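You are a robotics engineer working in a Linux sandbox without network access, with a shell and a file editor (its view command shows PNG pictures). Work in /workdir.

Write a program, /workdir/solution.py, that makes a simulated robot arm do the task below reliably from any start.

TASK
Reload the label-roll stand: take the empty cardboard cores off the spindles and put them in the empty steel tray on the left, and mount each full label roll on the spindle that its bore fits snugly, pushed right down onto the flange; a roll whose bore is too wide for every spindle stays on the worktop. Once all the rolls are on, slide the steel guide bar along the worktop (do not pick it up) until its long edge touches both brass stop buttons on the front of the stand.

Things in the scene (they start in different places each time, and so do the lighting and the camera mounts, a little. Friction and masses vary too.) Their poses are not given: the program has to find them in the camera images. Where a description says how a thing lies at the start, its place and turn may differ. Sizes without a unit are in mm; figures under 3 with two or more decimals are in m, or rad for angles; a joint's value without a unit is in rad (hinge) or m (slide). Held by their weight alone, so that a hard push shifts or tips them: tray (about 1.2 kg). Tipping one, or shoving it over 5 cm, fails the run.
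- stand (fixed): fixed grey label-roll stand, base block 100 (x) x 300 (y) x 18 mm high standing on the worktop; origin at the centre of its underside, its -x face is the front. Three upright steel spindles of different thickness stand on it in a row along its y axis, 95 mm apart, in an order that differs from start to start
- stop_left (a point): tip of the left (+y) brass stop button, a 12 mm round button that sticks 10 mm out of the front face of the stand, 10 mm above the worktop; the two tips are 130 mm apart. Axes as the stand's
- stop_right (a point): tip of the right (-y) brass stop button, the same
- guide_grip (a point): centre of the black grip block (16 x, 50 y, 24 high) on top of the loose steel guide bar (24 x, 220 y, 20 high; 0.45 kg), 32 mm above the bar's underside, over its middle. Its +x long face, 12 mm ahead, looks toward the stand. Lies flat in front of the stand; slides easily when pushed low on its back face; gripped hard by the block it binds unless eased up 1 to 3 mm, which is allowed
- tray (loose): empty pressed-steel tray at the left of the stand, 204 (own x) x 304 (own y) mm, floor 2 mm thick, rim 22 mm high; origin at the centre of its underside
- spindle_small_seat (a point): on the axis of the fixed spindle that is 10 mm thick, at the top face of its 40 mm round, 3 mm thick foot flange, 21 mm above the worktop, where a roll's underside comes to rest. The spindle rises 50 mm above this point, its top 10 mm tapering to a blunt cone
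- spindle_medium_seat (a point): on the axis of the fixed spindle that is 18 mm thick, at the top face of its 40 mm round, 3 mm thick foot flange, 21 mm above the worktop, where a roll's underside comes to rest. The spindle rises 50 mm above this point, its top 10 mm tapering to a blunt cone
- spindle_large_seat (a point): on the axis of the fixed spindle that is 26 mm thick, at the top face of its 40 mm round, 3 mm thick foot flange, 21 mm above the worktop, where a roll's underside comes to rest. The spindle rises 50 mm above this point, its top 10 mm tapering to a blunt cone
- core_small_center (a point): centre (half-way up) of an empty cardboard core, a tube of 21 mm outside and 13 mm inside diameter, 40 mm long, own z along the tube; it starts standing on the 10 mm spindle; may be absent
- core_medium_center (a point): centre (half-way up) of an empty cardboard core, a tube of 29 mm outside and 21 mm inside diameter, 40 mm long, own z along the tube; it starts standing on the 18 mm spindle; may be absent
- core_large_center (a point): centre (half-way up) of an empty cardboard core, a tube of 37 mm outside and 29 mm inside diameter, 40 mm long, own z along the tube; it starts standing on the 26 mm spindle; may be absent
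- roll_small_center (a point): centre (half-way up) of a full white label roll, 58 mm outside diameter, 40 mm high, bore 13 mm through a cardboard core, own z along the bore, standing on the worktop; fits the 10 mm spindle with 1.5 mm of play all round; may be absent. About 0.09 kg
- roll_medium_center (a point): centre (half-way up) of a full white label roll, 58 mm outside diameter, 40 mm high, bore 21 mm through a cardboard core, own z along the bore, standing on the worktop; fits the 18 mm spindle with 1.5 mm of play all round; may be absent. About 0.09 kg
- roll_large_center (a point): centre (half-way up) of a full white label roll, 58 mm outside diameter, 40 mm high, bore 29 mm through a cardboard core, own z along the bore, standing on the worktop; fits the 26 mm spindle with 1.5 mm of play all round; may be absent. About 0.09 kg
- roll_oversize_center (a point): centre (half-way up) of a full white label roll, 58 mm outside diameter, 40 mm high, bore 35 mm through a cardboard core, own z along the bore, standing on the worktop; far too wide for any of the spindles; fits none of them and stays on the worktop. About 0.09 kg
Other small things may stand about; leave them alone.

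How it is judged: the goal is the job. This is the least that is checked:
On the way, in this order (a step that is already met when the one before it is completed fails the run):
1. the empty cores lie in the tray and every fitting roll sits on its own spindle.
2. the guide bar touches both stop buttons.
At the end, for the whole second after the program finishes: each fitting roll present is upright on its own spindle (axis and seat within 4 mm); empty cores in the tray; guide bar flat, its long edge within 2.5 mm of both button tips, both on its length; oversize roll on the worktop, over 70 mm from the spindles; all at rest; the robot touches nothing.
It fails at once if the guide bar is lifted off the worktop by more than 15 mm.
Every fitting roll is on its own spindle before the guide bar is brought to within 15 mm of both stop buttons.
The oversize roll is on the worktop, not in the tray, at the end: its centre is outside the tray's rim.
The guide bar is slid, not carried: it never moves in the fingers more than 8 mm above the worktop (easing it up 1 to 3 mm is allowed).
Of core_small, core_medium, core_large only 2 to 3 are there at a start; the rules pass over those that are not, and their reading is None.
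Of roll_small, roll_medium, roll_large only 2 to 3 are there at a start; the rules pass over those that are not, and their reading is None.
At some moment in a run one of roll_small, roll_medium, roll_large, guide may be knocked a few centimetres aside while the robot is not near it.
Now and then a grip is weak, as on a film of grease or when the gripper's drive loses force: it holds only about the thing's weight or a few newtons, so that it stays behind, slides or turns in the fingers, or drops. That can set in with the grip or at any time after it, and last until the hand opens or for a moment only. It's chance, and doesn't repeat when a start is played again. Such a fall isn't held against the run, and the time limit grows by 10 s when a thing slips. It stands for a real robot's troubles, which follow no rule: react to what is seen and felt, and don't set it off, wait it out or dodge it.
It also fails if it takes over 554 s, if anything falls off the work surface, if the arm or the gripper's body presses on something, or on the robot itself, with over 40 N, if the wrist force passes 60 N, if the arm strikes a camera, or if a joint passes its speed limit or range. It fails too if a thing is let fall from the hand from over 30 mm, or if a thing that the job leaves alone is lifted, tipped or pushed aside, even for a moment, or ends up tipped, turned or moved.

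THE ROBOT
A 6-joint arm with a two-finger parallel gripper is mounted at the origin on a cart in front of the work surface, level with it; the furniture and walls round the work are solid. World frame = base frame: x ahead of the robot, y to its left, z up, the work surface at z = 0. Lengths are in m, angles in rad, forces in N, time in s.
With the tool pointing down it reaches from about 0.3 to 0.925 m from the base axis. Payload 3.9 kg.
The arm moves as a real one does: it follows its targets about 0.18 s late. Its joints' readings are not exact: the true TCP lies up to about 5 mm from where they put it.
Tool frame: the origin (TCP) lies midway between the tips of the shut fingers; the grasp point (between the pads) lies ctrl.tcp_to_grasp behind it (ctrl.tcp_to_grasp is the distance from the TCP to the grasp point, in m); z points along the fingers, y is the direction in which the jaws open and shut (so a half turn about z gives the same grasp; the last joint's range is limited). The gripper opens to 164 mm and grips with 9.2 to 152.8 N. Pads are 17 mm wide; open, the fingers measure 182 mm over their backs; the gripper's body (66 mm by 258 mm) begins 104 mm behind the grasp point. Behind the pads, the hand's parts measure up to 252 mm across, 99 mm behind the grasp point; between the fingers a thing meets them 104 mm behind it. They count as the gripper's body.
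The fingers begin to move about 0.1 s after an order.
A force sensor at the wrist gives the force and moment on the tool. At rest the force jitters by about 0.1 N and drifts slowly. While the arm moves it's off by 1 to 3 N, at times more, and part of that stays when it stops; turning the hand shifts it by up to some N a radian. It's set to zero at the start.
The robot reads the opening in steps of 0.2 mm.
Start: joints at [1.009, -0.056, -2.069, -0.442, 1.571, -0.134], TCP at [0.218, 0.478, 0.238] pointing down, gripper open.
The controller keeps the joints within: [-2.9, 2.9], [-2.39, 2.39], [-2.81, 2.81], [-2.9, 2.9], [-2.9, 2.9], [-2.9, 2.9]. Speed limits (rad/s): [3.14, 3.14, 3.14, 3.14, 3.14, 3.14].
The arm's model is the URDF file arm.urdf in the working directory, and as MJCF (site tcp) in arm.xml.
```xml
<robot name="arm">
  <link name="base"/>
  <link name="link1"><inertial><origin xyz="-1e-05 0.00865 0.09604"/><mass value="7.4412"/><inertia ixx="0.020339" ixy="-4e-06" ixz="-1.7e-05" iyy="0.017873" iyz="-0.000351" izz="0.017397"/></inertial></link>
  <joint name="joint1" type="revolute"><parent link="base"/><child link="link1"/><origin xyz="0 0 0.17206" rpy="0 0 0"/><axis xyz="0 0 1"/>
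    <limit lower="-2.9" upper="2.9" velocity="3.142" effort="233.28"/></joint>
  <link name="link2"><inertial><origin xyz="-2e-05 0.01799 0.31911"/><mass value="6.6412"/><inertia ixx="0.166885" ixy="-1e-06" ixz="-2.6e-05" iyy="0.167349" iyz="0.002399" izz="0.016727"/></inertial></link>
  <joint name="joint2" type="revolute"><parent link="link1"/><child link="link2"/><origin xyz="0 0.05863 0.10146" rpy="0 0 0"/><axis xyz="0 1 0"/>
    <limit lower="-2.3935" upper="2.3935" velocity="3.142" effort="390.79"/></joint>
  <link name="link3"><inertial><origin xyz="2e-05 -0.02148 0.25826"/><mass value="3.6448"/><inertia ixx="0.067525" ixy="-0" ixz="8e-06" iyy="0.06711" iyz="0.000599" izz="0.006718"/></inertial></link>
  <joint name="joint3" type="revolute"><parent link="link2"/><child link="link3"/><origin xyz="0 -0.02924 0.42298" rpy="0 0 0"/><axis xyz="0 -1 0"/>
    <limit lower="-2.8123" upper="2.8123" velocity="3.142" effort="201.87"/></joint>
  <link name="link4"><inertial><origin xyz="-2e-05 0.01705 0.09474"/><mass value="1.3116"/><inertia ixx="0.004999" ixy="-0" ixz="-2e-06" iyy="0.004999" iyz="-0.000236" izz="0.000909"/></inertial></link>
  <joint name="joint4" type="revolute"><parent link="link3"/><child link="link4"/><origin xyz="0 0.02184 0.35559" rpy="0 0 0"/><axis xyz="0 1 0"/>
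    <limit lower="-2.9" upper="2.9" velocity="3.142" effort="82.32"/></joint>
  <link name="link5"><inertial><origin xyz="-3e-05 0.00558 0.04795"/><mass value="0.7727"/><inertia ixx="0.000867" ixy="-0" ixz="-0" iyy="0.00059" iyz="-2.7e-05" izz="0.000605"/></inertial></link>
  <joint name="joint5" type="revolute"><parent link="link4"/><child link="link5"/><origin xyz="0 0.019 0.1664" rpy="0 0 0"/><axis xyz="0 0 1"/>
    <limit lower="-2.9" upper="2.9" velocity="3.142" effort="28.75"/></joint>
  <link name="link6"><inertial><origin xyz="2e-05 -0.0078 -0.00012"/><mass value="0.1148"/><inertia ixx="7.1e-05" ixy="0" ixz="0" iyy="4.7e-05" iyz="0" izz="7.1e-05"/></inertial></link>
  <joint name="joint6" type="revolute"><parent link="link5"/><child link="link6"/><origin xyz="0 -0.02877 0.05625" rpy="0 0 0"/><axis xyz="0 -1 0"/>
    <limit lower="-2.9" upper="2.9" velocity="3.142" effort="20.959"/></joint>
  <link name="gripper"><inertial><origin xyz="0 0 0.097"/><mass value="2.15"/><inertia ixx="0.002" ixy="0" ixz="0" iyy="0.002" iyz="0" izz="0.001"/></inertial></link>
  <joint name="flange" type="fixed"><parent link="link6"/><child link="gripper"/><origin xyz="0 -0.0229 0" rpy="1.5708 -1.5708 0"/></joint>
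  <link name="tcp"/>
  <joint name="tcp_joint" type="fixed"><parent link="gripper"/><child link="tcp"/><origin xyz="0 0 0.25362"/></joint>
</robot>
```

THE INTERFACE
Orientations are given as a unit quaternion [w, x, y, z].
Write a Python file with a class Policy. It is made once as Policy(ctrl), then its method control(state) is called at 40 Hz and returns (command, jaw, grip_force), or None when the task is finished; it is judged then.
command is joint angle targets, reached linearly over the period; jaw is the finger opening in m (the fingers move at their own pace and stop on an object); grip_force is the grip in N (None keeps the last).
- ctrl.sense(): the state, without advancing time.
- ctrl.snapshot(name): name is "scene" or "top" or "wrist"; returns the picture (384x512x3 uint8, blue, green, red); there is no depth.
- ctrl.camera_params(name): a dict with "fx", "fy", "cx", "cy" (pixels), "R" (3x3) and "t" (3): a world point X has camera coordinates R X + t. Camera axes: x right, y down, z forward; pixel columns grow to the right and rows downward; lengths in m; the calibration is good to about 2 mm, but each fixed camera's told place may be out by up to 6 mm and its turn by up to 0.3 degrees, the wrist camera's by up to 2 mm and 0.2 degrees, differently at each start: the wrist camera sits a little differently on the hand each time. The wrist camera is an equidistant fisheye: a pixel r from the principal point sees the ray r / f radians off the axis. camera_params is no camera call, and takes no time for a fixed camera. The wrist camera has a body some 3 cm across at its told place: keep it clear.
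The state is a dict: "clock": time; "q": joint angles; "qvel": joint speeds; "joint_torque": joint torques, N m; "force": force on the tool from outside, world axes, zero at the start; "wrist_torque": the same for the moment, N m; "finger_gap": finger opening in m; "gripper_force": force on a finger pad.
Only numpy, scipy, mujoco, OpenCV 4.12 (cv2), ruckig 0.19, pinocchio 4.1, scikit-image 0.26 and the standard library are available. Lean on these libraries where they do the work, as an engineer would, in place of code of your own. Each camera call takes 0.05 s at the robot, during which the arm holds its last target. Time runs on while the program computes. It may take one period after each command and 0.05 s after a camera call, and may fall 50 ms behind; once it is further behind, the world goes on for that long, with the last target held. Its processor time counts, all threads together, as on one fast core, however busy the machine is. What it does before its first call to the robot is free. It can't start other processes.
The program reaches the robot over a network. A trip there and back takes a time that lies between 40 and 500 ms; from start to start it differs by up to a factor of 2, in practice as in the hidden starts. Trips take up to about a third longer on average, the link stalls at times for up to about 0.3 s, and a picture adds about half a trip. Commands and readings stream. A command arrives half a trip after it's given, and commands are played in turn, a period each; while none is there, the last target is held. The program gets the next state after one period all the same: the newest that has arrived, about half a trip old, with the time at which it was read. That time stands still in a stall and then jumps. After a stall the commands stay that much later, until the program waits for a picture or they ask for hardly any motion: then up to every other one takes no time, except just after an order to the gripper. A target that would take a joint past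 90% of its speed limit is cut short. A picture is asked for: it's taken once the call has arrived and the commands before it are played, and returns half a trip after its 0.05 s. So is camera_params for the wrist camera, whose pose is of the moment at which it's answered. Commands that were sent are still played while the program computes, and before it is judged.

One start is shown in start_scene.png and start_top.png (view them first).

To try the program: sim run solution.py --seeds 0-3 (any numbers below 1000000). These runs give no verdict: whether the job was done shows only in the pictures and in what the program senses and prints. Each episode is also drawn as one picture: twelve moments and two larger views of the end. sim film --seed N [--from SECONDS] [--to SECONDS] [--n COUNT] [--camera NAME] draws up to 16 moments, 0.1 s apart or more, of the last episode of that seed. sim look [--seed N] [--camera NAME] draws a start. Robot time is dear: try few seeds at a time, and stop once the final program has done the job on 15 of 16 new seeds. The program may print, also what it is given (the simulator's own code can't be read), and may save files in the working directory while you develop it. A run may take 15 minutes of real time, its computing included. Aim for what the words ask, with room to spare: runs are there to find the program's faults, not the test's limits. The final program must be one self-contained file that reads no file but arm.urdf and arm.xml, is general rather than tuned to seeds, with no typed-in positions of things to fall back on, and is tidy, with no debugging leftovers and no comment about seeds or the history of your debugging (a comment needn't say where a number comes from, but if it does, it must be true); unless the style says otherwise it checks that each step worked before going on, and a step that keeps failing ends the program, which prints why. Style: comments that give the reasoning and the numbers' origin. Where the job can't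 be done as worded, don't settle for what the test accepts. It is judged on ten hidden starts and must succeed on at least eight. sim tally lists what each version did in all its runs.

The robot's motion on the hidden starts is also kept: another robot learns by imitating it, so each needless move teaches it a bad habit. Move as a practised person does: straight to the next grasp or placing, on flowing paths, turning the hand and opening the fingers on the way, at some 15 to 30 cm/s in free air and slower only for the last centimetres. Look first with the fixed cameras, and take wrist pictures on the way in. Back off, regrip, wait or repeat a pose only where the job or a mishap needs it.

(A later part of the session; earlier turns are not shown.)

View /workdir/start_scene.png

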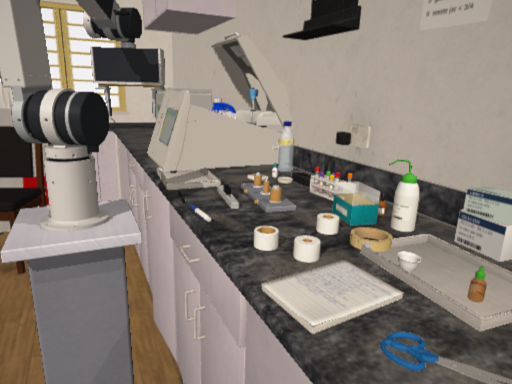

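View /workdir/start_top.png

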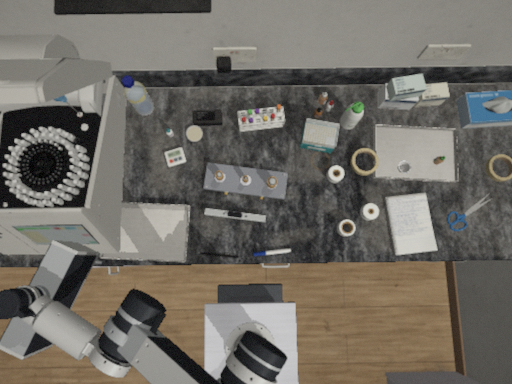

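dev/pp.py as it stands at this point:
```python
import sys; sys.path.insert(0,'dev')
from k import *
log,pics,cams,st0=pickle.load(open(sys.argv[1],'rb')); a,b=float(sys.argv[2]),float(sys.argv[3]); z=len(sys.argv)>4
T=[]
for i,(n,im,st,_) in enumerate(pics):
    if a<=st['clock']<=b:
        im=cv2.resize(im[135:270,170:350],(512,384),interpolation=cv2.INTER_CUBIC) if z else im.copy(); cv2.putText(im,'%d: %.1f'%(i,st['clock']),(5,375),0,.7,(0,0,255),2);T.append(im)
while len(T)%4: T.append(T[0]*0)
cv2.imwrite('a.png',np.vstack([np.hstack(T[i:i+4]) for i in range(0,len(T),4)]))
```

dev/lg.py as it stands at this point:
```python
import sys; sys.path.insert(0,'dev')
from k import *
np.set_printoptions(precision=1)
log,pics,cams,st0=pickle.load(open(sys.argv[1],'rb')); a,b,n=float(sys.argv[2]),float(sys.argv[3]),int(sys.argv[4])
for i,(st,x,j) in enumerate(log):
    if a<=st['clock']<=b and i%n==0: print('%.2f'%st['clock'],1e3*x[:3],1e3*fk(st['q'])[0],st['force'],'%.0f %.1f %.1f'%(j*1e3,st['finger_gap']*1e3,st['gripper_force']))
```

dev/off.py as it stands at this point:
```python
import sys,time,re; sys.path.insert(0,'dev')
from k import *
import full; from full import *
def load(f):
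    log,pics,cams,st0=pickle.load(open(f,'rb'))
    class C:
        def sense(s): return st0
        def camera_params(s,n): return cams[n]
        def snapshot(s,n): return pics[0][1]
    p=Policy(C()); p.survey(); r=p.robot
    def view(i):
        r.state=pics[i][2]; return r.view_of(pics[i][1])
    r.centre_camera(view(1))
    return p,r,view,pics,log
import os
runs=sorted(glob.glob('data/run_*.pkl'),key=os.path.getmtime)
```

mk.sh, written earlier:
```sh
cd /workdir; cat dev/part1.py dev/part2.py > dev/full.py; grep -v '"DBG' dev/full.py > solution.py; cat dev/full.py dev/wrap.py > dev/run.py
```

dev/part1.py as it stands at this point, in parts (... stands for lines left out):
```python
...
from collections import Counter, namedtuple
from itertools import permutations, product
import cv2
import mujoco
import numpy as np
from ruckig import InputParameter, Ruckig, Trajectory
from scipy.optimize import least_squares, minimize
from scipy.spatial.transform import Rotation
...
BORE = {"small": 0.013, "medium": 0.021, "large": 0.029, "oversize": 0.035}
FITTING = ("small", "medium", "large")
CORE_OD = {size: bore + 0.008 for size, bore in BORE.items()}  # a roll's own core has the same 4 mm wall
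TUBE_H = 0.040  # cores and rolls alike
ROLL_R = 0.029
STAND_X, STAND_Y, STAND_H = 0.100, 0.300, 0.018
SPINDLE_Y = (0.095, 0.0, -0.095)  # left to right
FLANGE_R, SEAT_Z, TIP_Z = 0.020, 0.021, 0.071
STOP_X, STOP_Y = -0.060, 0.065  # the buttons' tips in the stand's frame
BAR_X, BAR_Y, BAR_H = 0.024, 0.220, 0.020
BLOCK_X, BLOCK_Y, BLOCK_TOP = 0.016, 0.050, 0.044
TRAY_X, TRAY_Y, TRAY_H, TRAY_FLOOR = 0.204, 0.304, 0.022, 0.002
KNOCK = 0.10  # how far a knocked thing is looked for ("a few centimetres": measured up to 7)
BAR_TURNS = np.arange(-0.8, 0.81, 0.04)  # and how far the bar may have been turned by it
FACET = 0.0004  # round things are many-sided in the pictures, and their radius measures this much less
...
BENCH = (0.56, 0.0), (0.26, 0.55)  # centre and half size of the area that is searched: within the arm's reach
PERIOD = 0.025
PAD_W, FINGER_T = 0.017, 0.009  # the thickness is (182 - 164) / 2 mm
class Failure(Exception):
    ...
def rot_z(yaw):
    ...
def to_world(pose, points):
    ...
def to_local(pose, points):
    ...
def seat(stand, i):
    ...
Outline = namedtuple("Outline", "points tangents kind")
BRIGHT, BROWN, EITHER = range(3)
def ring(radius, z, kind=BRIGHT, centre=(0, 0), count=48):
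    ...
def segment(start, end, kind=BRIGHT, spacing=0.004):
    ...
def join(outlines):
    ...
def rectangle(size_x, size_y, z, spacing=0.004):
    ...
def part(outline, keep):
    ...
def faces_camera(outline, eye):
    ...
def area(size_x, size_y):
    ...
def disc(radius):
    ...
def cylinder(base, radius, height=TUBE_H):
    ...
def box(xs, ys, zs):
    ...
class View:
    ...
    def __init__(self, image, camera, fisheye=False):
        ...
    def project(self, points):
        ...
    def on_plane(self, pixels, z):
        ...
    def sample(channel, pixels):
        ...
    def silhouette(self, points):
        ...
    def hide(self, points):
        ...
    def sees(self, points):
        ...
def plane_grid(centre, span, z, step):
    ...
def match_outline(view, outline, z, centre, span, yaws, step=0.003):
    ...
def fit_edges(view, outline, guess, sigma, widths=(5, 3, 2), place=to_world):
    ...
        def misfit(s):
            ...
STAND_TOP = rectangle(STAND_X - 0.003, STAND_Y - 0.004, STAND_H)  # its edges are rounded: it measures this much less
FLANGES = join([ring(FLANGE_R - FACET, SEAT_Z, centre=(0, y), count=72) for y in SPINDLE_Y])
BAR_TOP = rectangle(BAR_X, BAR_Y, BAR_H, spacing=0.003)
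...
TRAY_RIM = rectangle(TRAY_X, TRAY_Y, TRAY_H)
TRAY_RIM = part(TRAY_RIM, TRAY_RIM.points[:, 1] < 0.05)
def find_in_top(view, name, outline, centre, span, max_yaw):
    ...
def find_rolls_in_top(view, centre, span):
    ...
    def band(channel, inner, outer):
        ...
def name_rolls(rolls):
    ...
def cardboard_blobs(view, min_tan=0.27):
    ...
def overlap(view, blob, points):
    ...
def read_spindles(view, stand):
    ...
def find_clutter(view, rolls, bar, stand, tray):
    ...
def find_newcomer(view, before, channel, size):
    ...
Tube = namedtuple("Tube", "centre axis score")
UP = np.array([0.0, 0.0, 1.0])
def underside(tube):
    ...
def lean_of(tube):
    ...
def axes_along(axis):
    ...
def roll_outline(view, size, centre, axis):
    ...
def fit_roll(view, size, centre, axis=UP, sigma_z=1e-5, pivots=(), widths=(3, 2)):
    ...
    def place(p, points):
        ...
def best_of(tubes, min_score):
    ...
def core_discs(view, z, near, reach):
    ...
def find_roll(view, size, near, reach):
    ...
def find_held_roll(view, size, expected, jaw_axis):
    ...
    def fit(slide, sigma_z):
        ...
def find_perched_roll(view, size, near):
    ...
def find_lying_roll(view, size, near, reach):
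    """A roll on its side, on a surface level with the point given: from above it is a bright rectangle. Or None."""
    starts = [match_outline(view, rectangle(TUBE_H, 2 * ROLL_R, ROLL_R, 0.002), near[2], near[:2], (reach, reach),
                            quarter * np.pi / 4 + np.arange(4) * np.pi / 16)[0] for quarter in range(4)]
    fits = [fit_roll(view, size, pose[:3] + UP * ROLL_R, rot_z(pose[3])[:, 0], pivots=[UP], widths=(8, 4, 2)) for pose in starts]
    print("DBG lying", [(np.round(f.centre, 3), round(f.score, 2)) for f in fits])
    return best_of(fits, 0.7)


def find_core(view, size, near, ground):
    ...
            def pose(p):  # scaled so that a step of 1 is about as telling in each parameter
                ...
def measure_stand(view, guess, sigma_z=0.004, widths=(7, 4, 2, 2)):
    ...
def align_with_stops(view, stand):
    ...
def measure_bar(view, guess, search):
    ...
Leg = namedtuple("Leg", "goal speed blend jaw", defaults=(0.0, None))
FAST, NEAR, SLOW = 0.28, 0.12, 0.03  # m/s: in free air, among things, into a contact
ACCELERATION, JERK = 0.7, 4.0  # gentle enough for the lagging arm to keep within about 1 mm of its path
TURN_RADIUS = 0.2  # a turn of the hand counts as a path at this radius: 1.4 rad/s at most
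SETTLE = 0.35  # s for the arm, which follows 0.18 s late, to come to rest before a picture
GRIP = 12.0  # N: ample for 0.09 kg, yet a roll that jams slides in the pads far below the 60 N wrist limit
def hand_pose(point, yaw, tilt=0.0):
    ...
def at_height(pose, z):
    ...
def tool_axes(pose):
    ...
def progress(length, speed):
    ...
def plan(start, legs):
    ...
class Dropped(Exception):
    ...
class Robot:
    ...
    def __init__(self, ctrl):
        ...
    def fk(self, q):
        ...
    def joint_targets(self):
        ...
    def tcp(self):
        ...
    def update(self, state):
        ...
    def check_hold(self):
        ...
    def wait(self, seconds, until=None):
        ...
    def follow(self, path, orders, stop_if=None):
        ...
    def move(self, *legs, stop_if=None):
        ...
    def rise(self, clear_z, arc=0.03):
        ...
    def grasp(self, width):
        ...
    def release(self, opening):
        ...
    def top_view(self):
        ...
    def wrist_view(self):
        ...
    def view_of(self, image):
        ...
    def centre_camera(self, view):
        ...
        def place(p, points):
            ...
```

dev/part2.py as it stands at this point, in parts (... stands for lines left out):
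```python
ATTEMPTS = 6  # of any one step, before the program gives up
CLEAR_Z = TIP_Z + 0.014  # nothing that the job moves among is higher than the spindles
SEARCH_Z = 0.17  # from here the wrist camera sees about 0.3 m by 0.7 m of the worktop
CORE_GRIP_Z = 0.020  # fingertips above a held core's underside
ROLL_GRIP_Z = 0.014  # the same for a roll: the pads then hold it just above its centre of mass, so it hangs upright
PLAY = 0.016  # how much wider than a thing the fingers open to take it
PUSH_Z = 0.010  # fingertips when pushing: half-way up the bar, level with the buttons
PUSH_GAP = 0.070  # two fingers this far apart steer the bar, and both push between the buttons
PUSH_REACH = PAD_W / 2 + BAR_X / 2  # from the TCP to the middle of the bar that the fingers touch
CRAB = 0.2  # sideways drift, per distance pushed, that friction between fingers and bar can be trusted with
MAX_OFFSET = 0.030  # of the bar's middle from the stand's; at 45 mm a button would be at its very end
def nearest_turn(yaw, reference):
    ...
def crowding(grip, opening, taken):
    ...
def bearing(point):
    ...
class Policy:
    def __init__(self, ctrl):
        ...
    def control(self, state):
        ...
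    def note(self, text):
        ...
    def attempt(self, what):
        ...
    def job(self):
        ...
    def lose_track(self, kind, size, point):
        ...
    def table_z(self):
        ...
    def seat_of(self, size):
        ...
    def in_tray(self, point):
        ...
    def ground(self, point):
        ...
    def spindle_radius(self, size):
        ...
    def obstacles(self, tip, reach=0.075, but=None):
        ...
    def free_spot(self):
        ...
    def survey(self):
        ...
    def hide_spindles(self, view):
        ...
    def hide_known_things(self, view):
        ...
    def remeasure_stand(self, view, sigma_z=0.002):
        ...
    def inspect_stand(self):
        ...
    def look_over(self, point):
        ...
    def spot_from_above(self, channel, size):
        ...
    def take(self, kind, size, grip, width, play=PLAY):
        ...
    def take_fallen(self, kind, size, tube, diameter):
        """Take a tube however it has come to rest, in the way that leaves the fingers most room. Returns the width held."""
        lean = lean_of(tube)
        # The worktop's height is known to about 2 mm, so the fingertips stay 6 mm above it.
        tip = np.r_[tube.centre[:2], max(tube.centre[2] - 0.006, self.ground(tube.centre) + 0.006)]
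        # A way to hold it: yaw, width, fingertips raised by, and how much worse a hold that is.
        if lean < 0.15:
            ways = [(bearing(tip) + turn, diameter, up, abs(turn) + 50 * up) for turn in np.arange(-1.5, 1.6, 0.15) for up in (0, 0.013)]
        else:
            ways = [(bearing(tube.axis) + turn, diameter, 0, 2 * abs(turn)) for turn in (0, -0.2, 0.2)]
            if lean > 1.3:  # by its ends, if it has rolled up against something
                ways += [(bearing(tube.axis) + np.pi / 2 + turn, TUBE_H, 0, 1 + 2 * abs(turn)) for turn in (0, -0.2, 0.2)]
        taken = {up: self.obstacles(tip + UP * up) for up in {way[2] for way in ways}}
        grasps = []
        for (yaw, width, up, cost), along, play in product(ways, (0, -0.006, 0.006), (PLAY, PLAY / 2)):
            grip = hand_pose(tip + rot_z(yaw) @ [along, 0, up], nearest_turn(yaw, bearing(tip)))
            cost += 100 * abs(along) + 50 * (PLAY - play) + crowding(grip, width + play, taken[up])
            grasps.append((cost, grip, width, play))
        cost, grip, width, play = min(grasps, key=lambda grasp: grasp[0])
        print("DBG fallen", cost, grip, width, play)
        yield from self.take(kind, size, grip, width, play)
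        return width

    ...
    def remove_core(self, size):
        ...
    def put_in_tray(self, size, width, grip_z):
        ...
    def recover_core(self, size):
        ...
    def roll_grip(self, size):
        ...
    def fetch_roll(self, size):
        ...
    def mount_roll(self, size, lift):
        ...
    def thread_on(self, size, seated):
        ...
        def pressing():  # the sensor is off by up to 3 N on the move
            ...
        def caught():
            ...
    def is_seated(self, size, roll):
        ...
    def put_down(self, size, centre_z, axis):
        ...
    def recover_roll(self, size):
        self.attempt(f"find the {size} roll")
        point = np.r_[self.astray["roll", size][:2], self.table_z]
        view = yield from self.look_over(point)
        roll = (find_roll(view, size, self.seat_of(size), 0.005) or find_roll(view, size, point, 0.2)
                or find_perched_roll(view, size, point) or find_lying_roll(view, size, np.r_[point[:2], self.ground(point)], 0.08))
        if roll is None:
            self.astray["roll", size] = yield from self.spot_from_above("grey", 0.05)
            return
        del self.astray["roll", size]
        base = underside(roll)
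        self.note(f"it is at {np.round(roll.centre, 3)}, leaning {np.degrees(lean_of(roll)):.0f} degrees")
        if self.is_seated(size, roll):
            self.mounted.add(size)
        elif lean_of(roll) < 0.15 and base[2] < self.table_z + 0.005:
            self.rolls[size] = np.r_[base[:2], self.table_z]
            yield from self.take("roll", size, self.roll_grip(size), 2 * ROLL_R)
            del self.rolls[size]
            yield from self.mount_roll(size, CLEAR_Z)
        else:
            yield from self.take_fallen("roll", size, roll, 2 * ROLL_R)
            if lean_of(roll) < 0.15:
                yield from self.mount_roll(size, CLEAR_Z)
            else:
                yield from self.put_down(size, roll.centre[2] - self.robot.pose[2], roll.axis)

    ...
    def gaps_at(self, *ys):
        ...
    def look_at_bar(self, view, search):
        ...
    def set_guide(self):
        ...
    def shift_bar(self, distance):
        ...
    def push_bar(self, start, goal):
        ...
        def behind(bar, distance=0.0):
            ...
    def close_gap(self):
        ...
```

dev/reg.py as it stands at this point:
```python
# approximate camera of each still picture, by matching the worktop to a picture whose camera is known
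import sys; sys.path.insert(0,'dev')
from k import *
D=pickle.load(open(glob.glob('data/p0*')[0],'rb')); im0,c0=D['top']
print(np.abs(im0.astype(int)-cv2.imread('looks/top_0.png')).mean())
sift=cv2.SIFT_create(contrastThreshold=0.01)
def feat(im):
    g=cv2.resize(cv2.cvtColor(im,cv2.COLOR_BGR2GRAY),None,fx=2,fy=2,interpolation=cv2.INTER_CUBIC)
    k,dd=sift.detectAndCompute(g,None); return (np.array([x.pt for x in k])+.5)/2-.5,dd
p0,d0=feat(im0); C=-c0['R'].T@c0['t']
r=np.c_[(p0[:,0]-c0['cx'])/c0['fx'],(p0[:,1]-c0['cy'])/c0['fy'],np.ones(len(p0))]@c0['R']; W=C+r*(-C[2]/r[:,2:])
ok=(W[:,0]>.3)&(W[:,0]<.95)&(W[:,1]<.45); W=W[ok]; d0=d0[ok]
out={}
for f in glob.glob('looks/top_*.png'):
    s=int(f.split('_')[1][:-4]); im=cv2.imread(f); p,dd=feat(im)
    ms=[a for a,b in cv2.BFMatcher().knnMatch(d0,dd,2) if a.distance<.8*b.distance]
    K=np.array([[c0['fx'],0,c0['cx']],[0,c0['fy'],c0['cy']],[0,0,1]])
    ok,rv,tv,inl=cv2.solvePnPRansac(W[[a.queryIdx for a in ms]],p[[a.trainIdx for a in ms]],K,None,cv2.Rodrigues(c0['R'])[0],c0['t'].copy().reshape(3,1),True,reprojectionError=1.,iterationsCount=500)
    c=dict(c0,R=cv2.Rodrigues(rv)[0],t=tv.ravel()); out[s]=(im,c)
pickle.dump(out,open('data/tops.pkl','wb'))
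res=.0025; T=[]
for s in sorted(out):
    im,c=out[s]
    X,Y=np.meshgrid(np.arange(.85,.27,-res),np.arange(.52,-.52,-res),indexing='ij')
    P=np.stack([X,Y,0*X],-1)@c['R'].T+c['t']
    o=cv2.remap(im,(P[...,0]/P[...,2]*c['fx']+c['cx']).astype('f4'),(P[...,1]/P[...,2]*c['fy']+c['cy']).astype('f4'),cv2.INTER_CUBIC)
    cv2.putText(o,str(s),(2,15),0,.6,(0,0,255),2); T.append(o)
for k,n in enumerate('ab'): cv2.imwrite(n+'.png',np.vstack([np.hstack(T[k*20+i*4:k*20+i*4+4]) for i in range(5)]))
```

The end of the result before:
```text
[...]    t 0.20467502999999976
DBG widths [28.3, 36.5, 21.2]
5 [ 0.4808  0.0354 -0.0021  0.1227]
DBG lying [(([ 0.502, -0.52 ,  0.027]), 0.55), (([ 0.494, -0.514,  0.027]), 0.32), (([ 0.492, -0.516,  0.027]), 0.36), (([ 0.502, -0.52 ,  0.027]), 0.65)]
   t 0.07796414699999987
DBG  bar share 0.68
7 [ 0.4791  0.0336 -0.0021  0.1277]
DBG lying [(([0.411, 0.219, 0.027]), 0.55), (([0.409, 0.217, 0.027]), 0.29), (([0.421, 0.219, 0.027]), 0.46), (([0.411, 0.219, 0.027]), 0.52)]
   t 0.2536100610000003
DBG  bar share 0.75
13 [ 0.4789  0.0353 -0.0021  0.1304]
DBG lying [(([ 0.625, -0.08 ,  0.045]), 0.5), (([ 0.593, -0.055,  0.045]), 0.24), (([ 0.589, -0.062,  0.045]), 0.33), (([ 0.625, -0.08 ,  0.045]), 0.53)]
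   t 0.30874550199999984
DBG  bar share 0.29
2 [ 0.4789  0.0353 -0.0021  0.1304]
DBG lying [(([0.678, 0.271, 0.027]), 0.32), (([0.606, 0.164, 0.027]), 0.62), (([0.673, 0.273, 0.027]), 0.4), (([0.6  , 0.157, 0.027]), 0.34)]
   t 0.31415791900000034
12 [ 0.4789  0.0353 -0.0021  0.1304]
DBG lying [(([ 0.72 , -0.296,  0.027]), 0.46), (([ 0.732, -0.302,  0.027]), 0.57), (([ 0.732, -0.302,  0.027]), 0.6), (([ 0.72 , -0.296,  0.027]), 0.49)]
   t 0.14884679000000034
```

```bash
cd /workdir; python3 - <<'E'
def rep(a,b):
    global s
    assert a in s,a
    s=s.replace(a,b)
s=open('dev/part1.py').read()
rep('''for f in fits])
    return best_of(fits, 0.7)''','''for f in fits])
    return best_of(fits, 0.77)  # measured: a roll scores over 0.85, corners of other pale things under 0.7''')
open('dev/part1.py','w').write(s)
s=open('dev/part2.py').read()
rep('''        roll = (find_roll(view, size, self.seat_of(size), 0.005) or find_roll(view, size, point, 0.2)
                or find_perched_roll(view, size, point) or find_lying_roll(view, size, np.r_[point[:2], self.ground(point)], 0.08))
''','''        roll = find_roll(view, size, point, 0.2)
        if roll is None or self.ground(roll.centre) > self.table_z:  # not simply standing on the worktop
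            roll = (find_roll(view, size, self.seat_of(size), 0.005) or find_perched_roll(view, size, point)
                    or find_lying_roll(view, size, np.r_[point[:2], self.ground(point)], 0.08))
''')
open('dev/part2.py','w').write(s)
E
sh dev/mk.sh; sim run dev/runi.py --seeds 11-14 | grep -v -e "DBG [^fl]" -e "DBG final" -e drawn -e "set the" | sed 's/array//g'
```

```text
seed 11: ran (108.82 s, 1.08 s of it while the program computed)
  peaks (forces smoothed over 0.04 s; joint_speed as a share of its limit): {'wrist_N': 19.27, 'joint_speed': 0.75}
  printed:
    LOG data/run_522377.pkl
      5.5 s  spindles from the left ['small', 'large', 'medium'], cores ['small', 'large', 'medium'], rolls ['oversize', 'small', 'medium']
    INJECT ('core', 'small') [ 0.65  0.06  0.12 -0.16  0.  ]
      9.2 s  the small core slipped from the fingers
     12.3 s  it is still on its spindle
    INJECT ('core', 'large') [ 0.57  0.08  0.12 -0.58  0.  ]
     22.6 s  the large core slipped from the fingers
     25.8 s  it is standing at [0.57 0.09 0.02]
    DBG fallen 0.04766194208993201 [0.57 0.09 0.01 0.16 0.  ] 0.037000000000000005 0.016
    INJECT ('roll', 'small') [ 0.54 -0.15  0.1  -0.13  0.  ]
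     46.5 s  the small roll slipped from the fingers
    DBG lying [(([ 0.5 , -0.17,  0.03]), 0.93), (([ 0.5 , -0.17,  0.03]), 0.43), (([ 0.5 , -0.17,  0.03]), 0.43), (([ 0.5 , -0.17,  0.03]), 0.41)]
     49.3 s  it is at [ 0.5  -0.17  0.03], leaning 90 degrees
    DBG fallen 0.5620854249244531 [ 0.5  -0.17  0.02  0.32  0.  ] 0.058 0.008
     69.1 s  seated the small roll
    INJECT ('roll', 'medium') [ 0.53 -0.24  0.09 -0.15  0.  ]
     75.8 s  the medium roll slipped from the fingers
     78.3 s  it is at [ 0.53 -0.25  0.02], leaning 0 degrees
     86.1 s  seated the medium roll
    107.2 s  the guide bar touches both buttons; done
seed 12: ran (104.86 s, 1.32 s of it while the program computed)
  peaks (forces smoothed over 0.04 s; joint_speed as a share of its limit): {'wrist_N': 22.49, 'joint_speed': 0.53}
  printed:
    LOG data/run_511888.pkl
      5.2 s  spindles from the left ['medium', 'large', 'small'], cores ['medium', 'large', 'small'], rolls ['medium', 'small', 'oversize', 'large']
    INJECT ('core', 'medium') [ 0.61  0.14  0.13 -0.2   0.  ]
      9.2 s  the medium core slipped from the fingers
     12.4 s  it is lying at [0.62 0.21 0.01]
    DBG fallen 10.583730468609422 [0.62 0.2  0.01 1.71 0.  ] 0.04 0.016
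    INJECT ('core', 'large') [ 0.55  0.15  0.12 -0.6   0.  ]
     25.1 s  the large core slipped from the fingers
     28.4 s  it is standing at [0.54 0.16 0.02]
    DBG fallen 0.6500000000000009 [0.54 0.16 0.03 0.29 0.  ] 0.037000000000000005 0.016
    INJECT ('roll', 'medium') [ 0.47 -0.4   0.1  -0.08  0.  ]
     48.7 s  the medium roll slipped from the fingers
     51.8 s  it is at [ 0.38 -0.42  0.02], leaning 0 degrees
     61.2 s  seated the medium roll
    INJECT ('roll', 'large') [ 0.58 -0.1   0.1  -0.08  0.  ]
     68.6 s  the large roll slipped from the fingers
     71.1 s  it is at [ 0.57 -0.1   0.03], leaning 6 degrees
    DBG fallen 8.881784197001252e-16 [ 0.57 -0.1   0.02 -0.18  0.  ] 0.058 0.016
     80.6 s  seated the large roll
     91.1 s  seated the small roll
    103.2 s  the guide bar touches both buttons; done
seed 13: ran (111.54 s, 1.27 s of it while the program computed)
  peaks (forces smoothed over 0.04 s; joint_speed as a share of its limit): {'wrist_N': 20.56, 'joint_speed': 0.54}
  printed:
    LOG data/run_498995.pkl
      5.5 s  spindles from the left ['large', 'medium', 'small'], cores ['large', 'medium'], rolls ['oversize', 'medium', 'small', 'large']
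    INJECT ('core', 'large') [ 0.62  0.15  0.13 -0.14  0.  ]
      9.3 s  the large core slipped from the fingers
     12.6 s  it is lying at [0.53 0.17 0.02]
    DBG fallen 1.0 [0.53 0.18 0.01 1.45 0.  ] 0.037000000000000005 0.016
     16.7 s  the large core slipped from the fingers
     19.2 s  it is lying at [0.53 0.17 0.02]
    DBG fallen 0.6665496137595622 [0.53 0.18 0.01 1.45 0.  ] 0.037000000000000005 0.016
     23.3 s  the large core slipped from the fingers
     25.7 s  it is lying at [0.53 0.17 0.02]
    DBG fallen 0.7603158636026209 [0.53 0.18 0.01 1.44 0.  ] 0.037000000000000005 0.016
    INJECT ('core', 'medium') [ 0.53  0.15  0.12 -0.56  0.  ]
     38.0 s  the medium core slipped from the fingers
     41.2 s  it is lying at [0.52 0.19 0.01]
    DBG fallen 0.6729539687522594 [0.52 0.18 0.01 1.68 0.  ] 0.029 0.016
    INJECT ('roll', 'large') [ 0.54 -0.18  0.1  -0.09  0.  ]
     55.5 s  the large roll slipped from the fingers
     58.5 s  it is at [ 0.54 -0.19  0.02], leaning 0 degrees
     67.3 s  seated the large roll
    INJECT ('roll', 'medium') [ 0.5  -0.17  0.1  -0.07  0.  ]
     75.8 s  the medium roll slipped from the fingers
     78.7 s  it is at [ 0.5  -0.16  0.02], leaning 0 degrees
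     86.8 s  seated the medium roll
     98.0 s  seated the small roll
    109.8 s  the guide bar touches both buttons; done
seed 14: ran (112.61 s, 1.4 s of it while the program computed)
  peaks (forces smoothed over 0.04 s; joint_speed as a share of its limit): {'wrist_N': 28.61, 'joint_speed': 0.58}
  printed:
    LOG data/run_523552.pkl
      4.7 s  spindles from the left ['medium', 'small', 'large'], cores ['medium', 'small', 'large'], rolls ['oversize', 'large', 'small', 'medium']
    INJECT ('core', 'medium') [0.6  0.12 0.13 0.   0.  ]
      8.3 s  the medium core slipped from the fingers
     10.9 s  it is lying at [0.5  0.2  0.01]
    DBG fallen 0.4252876488681631 [ 0.5   0.2   0.01 -0.73  0.  ] 0.029 0.016
    INJECT ('core', 'small') [0.62 0.01 0.13 0.09 0.  ]
     20.6 s  the small core slipped from the fingers
     22.9 s  it is still on its spindle
    INJECT ('roll', 'medium') [0.57 0.02 0.1  0.1  0.  ]
     43.9 s  the medium roll slipped from the fingers
    DBG lying [(([0.54, 0.08, 0.05]), 0.5), (([0.54, 0.  , 0.05]), 0.32), (([0.59, 0.12, 0.05]), 0.42), (([0.54, 0.01, 0.05]), 0.5)]
    DBG lying [(([0.54, 0.  , 0.03]), 0.97), (([0.53, 0.01, 0.03]), 0.44), (([0.54, 0.  , 0.03]), 0.28), (([0.54, 0.  , 0.03]), 0.97)]
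     51.9 s  it is at [0.54 0.   0.03], leaning 90 degrees
    DBG fallen 0.0 [ 0.54  0.    0.02 -0.34  0.  ] 0.058 0.016
     70.6 s  seated the medium roll
    INJECT ('roll', 'small') [ 0.53 -0.33  0.1   0.12  0.  ]
     77.7 s  the small roll slipped from the fingers
     80.4 s  it is at [ 0.53 -0.33  0.02], leaning 0 degrees
     88.6 s  seated the small roll
     99.5 s  seated the large roll
    111.0 s  the guide bar touches both buttons; done
4 run
```

```bash
cd /workdir; python3 dev/pp.py data/run_498995.pkl 10 42; python3 dev/lg.py data/run_498995.pkl 14.9 16.7 4; ls -t pics | head -4
```

View /workdir/a.png

```text
14.93 [530.6 177.3  11.3] [532.4 176.4  86.5] [ 0.8 -0.9  0.7] 25 53.0 0.0
15.03 [530.6 177.3  11.3] [532.4 176.6  79.4] [ 0.7 -0.4  0.7] 25 53.0 0.0
15.12 [530.6 177.3  11.3] [532.4 176.7  70.1] [ 0.7 -0.6  0.3] 25 53.0 0.0
15.23 [530.6 177.3  11.3] [532.3 176.7  58.1] [ 0.4 -0.4  0.5] 25 53.0 0.0
15.33 [530.6 177.3  11.6] [532.3 176.7  46.4] [ 0.5 -0.6  0.8] 25 53.0 0.0
15.40 [530.6 177.3  14.9] [532.3 176.7  38.5] [0.6 0.4 0.2] 25 53.0 0.0
15.48 [530.6 177.3  24.5] [532.2 176.7  29.1] [ 0.7  0.1 -0.4] 25 53.0 0.0
15.58 [530.6 177.3  41. ] [531.9 176.7  20.1] [ 0.5 -0.9 -1.1] 25 53.0 0.0
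15.62 [530.6 177.3  62.2] [531.8 176.7  17.9] [ 0.4 -1.2 -1. ] 25 53.0 0.0
15.69 [530.6 177.3  84.1] [531.4 176.8  14.7] [ 0.8 -0.8 -0.6] 25 53.0 0.0
15.79 [530.6 177.3 102.8] [531.2 177.1  12.8] [ 0.8 -0.4 -0.3] 25 45.9 0.0
15.95 [530.4 177.7 115. ] [531.3 177.3  12.2] [-0.5 -1.1  4.6] 25 36.2 11.5
16.05 [529.9 179.  120.2] [531.4 177.4  12.1] [-1.1 -1.6  6.7] 25 36.2 11.5
16.12 [528.9 181.5 120.8] [531.1 177.4  12. ] [ 0.4 -0.6  0.6] 25 35.6 2.2
16.22 [527.4 185.1 120.4] [530.2 177.2  12.3] [ 0.5 -0.7 -1.4] 25 35.6 1.6
16.40 [525.5 189.4 119.9] [529.2 177.   25.8] [ 0.4 -0.3 -1.1] 25 31.9 0.0
16.50 [524.3 192.4 119.5] [529.6 177.1  41.5] [ 0.6  0.2 -0.9] 25 25.8 0.0
16.60 [523.8 193.6 119.4] [530.1 177.2  61.1] [ 0.3 -0.5 -0.6] 25 25.1 0.0
16.70 [523.8 193.5 119.4] [530.4 177.3  81.4] [ 1.4 -1.   0.8] 74 25.1 0.0
film_22_14.png
film_22_13.png
film_22_12.png
film_22_11.png
```

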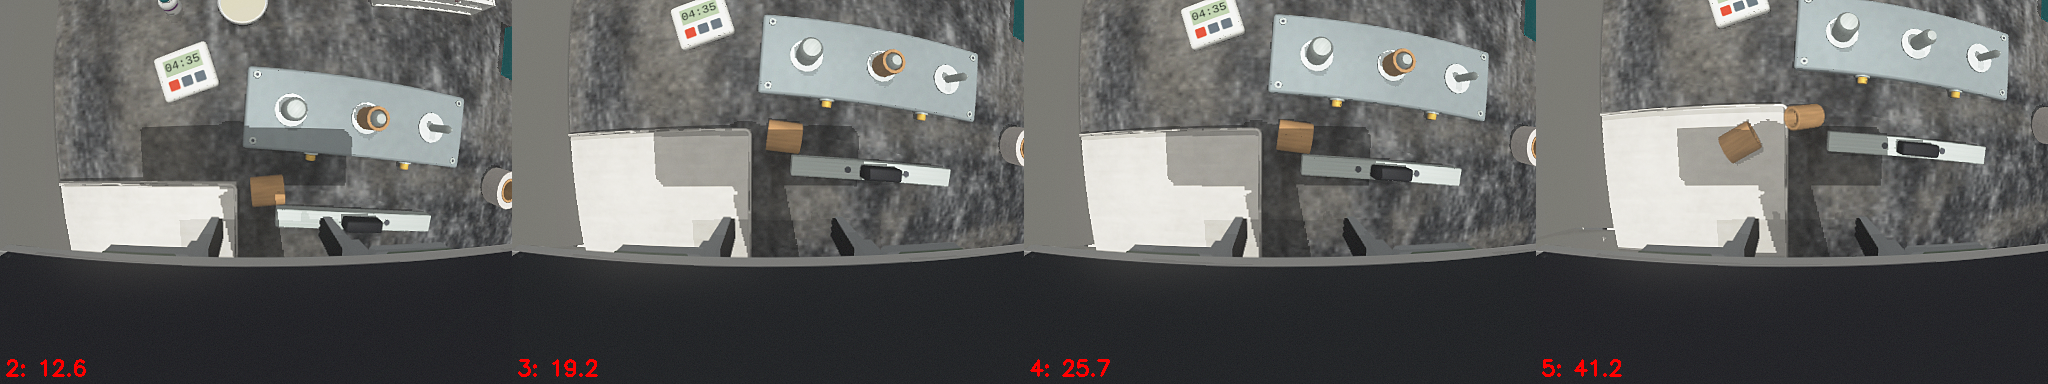

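```bash
cd /workdir; python3 - <<'E'
s=open('dev/part2.py').read()
a='''        # The worktop's height is known to about 2 mm, so the fingertips stay 6 mm above it.
        tip = np.r_[tube.centre[:2], max(tube.centre[2] - 0.006,'''
assert a in s
s=s.replace(a,'''        # The pads go well past its middle, but stay 6 mm above the worktop, whose height is known to about 2 mm.
        tip = np.r_[tube.centre[:2], max(tube.centre[2] - 0.010,''')
open('dev/part2.py','w').write(s)
E
sh dev/mk.sh
for s in $(seq 40 139); do f=$(sim look --seed $s --camera top | awk '{print $2}'); mv $f looks/top_$s.png; done; python3 dev/reg.py
cat > dev/t11.py <<'E'
from off import *
tops=pickle.load(open('data/tops.pkl','rb'))
mo=full.match_outline; sc=[]
def w(*a,**k):
    r=mo(*a,**k); sc.append(r[1]); return r
full.match_outline=w
E=[];S=[];G=[];T=[]
for s in sorted(tops):
    class R:
        def top_view(_): return View(*tops[s])
    p=Policy.__new__(Policy); p.robot=R(); sc.clear()
    try: p.survey()
    except Failure as e: print(s,e); continue
    v=View(*tops[s]); rs=find_rolls_in_top(v,*BENCH)
    for k,pos in p.rolls.items(): E.append((s,list(BORE).index(k),1e3*([d for q,d in rs if np.allclose(q,pos)][0]-CORE_OD[k]),*pos[:2]))
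    S.append(list(sc)); G.append(np.r_[p.stand[[0,1,3]],p.tray[[0,1,3]],to_local(p.stand,p.bar[:3])[:2],p.bar[3]-p.stand[3]])
    if len(p.rolls)==3 and s>=40:
        im=v.image.copy()
        for q in p.rolls.values(): cv2.circle(im,tuple(v.project(q+[0,0,.04]).round().astype(int)),12,(0,0,255))
        T.append(cv2.resize(im[130:265,280:410],None,fx=1.3,fy=1.3))
E=np.array(E)
for k in range(4): print(k,E[E[:,1]==k,2].min(),E[E[:,1]==k,2].max())
print(E[:,3:].min(0),E[:,3:].max(0)); print(np.min(S,0)); print(np.min(G,0),np.max(G,0))
while len(T)%10: T.append(T[0]*0)
cv2.imwrite('a.png',np.vstack([np.hstack(T[i:i+10]) for i in range(0,len(T),10)]))
E
python3 dev/t11.py
```

View /workdir/a.png

```bash
cd /workdir; wc -l solution.py; sed -n '1,60p;255,330p' solution.py; awk 'length>125' solution.py | wc -l
```

```text
1.9780832926432292
0 -1.0743124935673094 1.281751659604674
1 -1.0732894703139908 1.5472461175732934
2 -0.641172651027852 1.3598816871596697
3 -1.9851754801576138 0.4488913937660821
[ 0.3222 -0.4524] [ 0.6429 -0.1712]
[0.7053 0.7418 0.685 ]
[ 0.5572 -0.0895 -0.1511  0.4079  0.2388 -0.105  -0.155  -0.0301 -0.2494] [ 0.7005  0.1278  0.1438  0.5212  0.4729  0.0908 -0.1292  0.0295  0.2455]
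```

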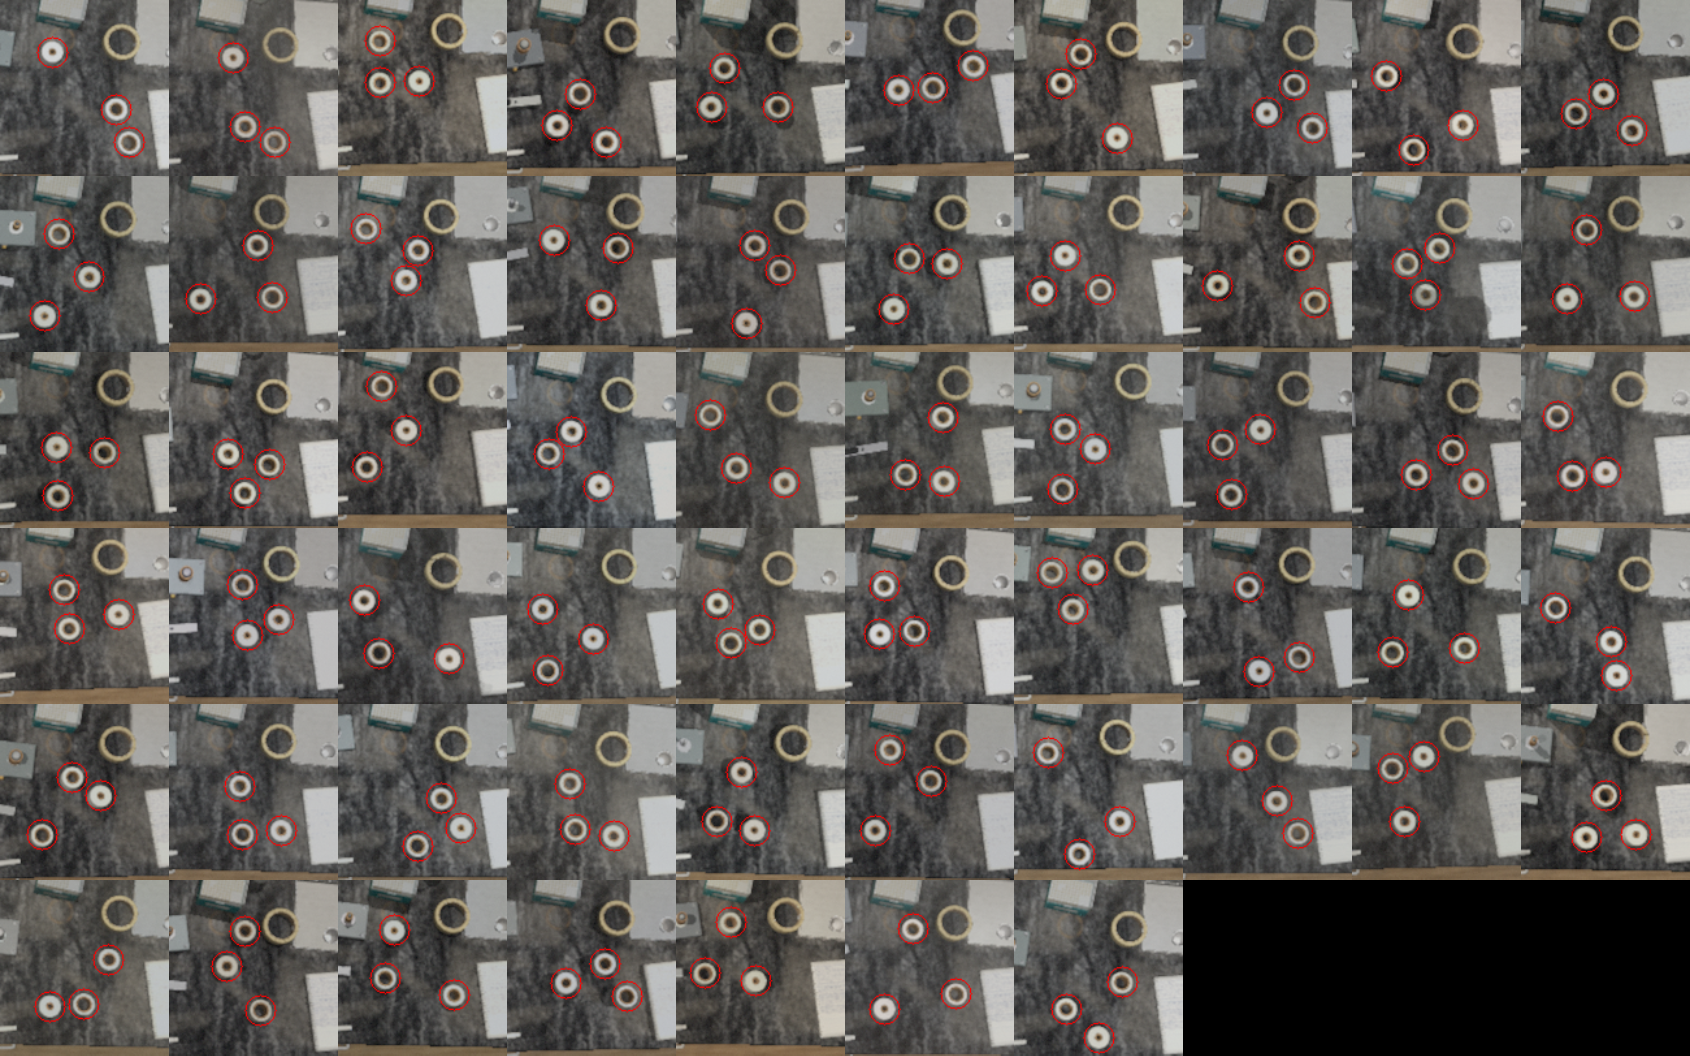

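```text
1244 solution.py
"""Reload the label-roll stand: cores to the tray, rolls onto their spindles, guide bar to its stops.

The top camera finds everything to about a centimetre. The wrist camera then measures each thing on
the way in, by fitting the edges of its known shape. What has to meet (roll and spindle, bar and
buttons) is measured in one and the same picture, so that the errors of camera and arm cancel.

The arm is stiff and a reading comes back up to 0.8 s after the command that caused it, too late to
stop on contact at any useful speed. So things are held lightly enough to slide in the fingers
before the force can grow large, and the one hard contact, bar on buttons, is crept up to.

Lengths are in m. A thing's pose is (x, y, z, yaw) of the middle of its underside, in the frame
that the joint readings give. Sizes are those of the task description unless a comment says otherwise.
"""
from collections import Counter, namedtuple
from itertools import permutations, product

import cv2
import mujoco
import numpy as np
from ruckig import InputParameter, Ruckig, Trajectory
from scipy.optimize import least_squares, minimize
from scipy.spatial.transform import Rotation

cv2.setNumThreads(1)  # all threads' time is charged, so more threads gain nothing

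# ---------------------------------------------------------------------------- the things
BORE = {"small": 0.013, "medium": 0.021, "large": 0.029, "oversize": 0.035}
FITTING = ("small", "medium", "large")
CORE_OD = {size: bore + 0.008 for size, bore in BORE.items()}  # a roll's own core has the same 4 mm wall
TUBE_H = 0.040  # cores and rolls alike
ROLL_R = 0.029
STAND_X, STAND_Y, STAND_H = 0.100, 0.300, 0.018
SPINDLE_Y = (0.095, 0.0, -0.095)  # left to right
FLANGE_R, SEAT_Z, TIP_Z = 0.020, 0.021, 0.071
STOP_X, STOP_Y = -0.060, 0.065  # the buttons' tips in the stand's frame
BAR_X, BAR_Y, BAR_H = 0.024, 0.220, 0.020
BLOCK_X, BLOCK_Y, BLOCK_TOP = 0.016, 0.050, 0.044
TRAY_X, TRAY_Y, TRAY_H, TRAY_FLOOR = 0.204, 0.304, 0.022, 0.002

KNOCK = 0.10  # how far a knocked thing is looked for ("a few centimetres": measured up to 7)
BAR_TURNS = np.arange(-0.8, 0.81, 0.04)  # and how far the bar may have been turned by it
FACET = 0.0004  # round things are many-sided in the pictures, and their radius measures this much less

# ---------------------------------------------------------------------------- the robot
BENCH = (0.56, 0.0), (0.26, 0.55)  # centre and half size of the area that is searched: within the arm's reach
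PERIOD = 0.025
PAD_W, FINGER_T = 0.017, 0.009  # the thickness is (182 - 164) / 2 mm


class Failure(Exception):
    """A step cannot be done, or keeps failing; the message says why."""


def rot_z(yaw):
    c, s = np.cos(yaw), np.sin(yaw)
    return np.array([[c, -s, 0], [s, c, 0], [0, 0, 1]])


def to_world(pose, points):
    return np.asarray(points, float) @ rot_z(pose[3]).T + pose[:3]

def find_in_top(view, name, outline, centre, span, max_yaw):
    yaws = np.arange(-max_yaw, max_yaw + 0.01, 0.04)
    pose, score = match_outline(view, outline, 0.0, centre, span, yaws)
    if score < 0.4:
        raise Failure(f"the {name} is not to be seen in the top picture (score {score:.2f})")
    return fit_edges(view, outline, pose, (0.005, 0.005, 1e-5, 0.05), widths=(2, 2))[0]


def find_rolls_in_top(view, centre, span):
    """Upright rolls on the worktop: (position, core diameter), a white ring round a brown middle."""
    step = 0.002
    grid = plane_grid(centre, span, TUBE_H, step)
    pixels = view.project(grid)
    grey, redness = view.sample(view.grey, pixels), view.sample(view.redness, pixels)
    radius = np.hypot(*np.mgrid[-20:21, -20:21]) * step

    def band(channel, inner, outer):
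        kernel = ((radius >= inner) & (radius <= outer)).astype(np.float32)
        return cv2.filter2D(channel, -1, kernel / kernel.sum())

    # Between 23 and 27 mm from the axis every roll is paper; within 11 mm none is.
    paper = band(grey, 0.023, 0.027)
    unevenness = np.sqrt(np.maximum(band(grey ** 2, 0.023, 0.027) - paper ** 2, 0))
    score = (paper - np.maximum(band(grey, 0.034, 0.040), band(grey, 0, 0.011)) - unevenness) / (paper + 10)
    redder = (band(redness, 0, 0.021) - band(redness, 0.024, 0.027)) / (paper + 10)
    peaks = (score == cv2.dilate(score, np.ones((21, 21), np.uint8))) & (score > 0.12) & (redder > 0.01)
    rolls = []
    for cell in np.argwhere(peaks):
        point = grid[tuple(cell)]
        # Cardboard and bore are both poor in blue. Blur makes their area measure 3 mm too small across.
        patch = plane_grid(point[:2], (0.03, 0.03), TUBE_H, 0.001)
        blue = view.sample(view.image[..., 0].astype(np.float32), view.project(patch))
        distance = np.linalg.norm(patch - point, axis=-1)
        white = np.median(blue[(distance > 0.023) & (distance < 0.026)])
        middle = (blue < 0.68 * white) & (distance < 0.025)
        if middle.sum() > 100:
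            rolls.append((np.r_[patch[middle].mean(axis=0)[:2], 0.0], 2 * np.sqrt(middle.sum() / np.pi) * 0.001 + 0.003))
    return rolls


def name_rolls(rolls):
    """The oversize roll is always there and no size comes twice: take the naming that fits best."""
    if not 3 <= len(rolls) <= 4:
        raise Failure(f"{len(rolls)} rolls are seen on the worktop, where 3 or 4 are expected")
    namings = [n for n in permutations(BORE, len(rolls)) if "oversize" in n]
    best = min(namings, key=lambda n: sum((CORE_OD[size] - roll[1]) ** 2 for size, roll in zip(n, rolls)))
    return {size: roll[0] for size, roll in zip(best, rolls)}


def cardboard_blobs(view, min_tan=0.27):
    """Convex outline, in pixels, of each patch of cardboard.

    Measured tan: over 0.4 on a core's end, 0.2 to 0.5 on its side, under 0.15 on paper, steel and worktop.
    """
    mask = ((view.tan > min_tan) & (view.clear > 0)).astype(np.uint8)
    mask = cv2.morphologyEx(mask, cv2.MORPH_CLOSE, np.ones((3, 3), np.uint8))
    contours, _ = cv2.findContours(mask, cv2.RETR_EXTERNAL, cv2.CHAIN_APPROX_NONE)
    hulls = [cv2.convexHull(c) for c in contours]
    return [h[:, 0] for h in hulls if cv2.contourArea(h) >= 120]  # the small core's end covers over 200 pixels


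def overlap(view, blob, points):
    """Intersection over union of a blob and the silhouette of a convex body."""
    blob = blob.astype(np.float32)
    body = cv2.convexHull(view.project(points).astype(np.float32))
    common = cv2.intersectConvexConvex(blob, body)[0]
    return common / (cv2.contourArea(blob) + cv2.contourArea(body) - common)


def read_spindles(view, stand):
    """Size of each spindle, left to right, and of those that carry a core. Two cores are enough to tell all three sizes."""
    blobs, widths = cardboard_blobs(view), []
    for i in range(3):
        # Across the line of sight a core is as wide whether or not its dim side is part of the blob.
        top = seat(stand, i) + [0, 0, TUBE_H]
9
```

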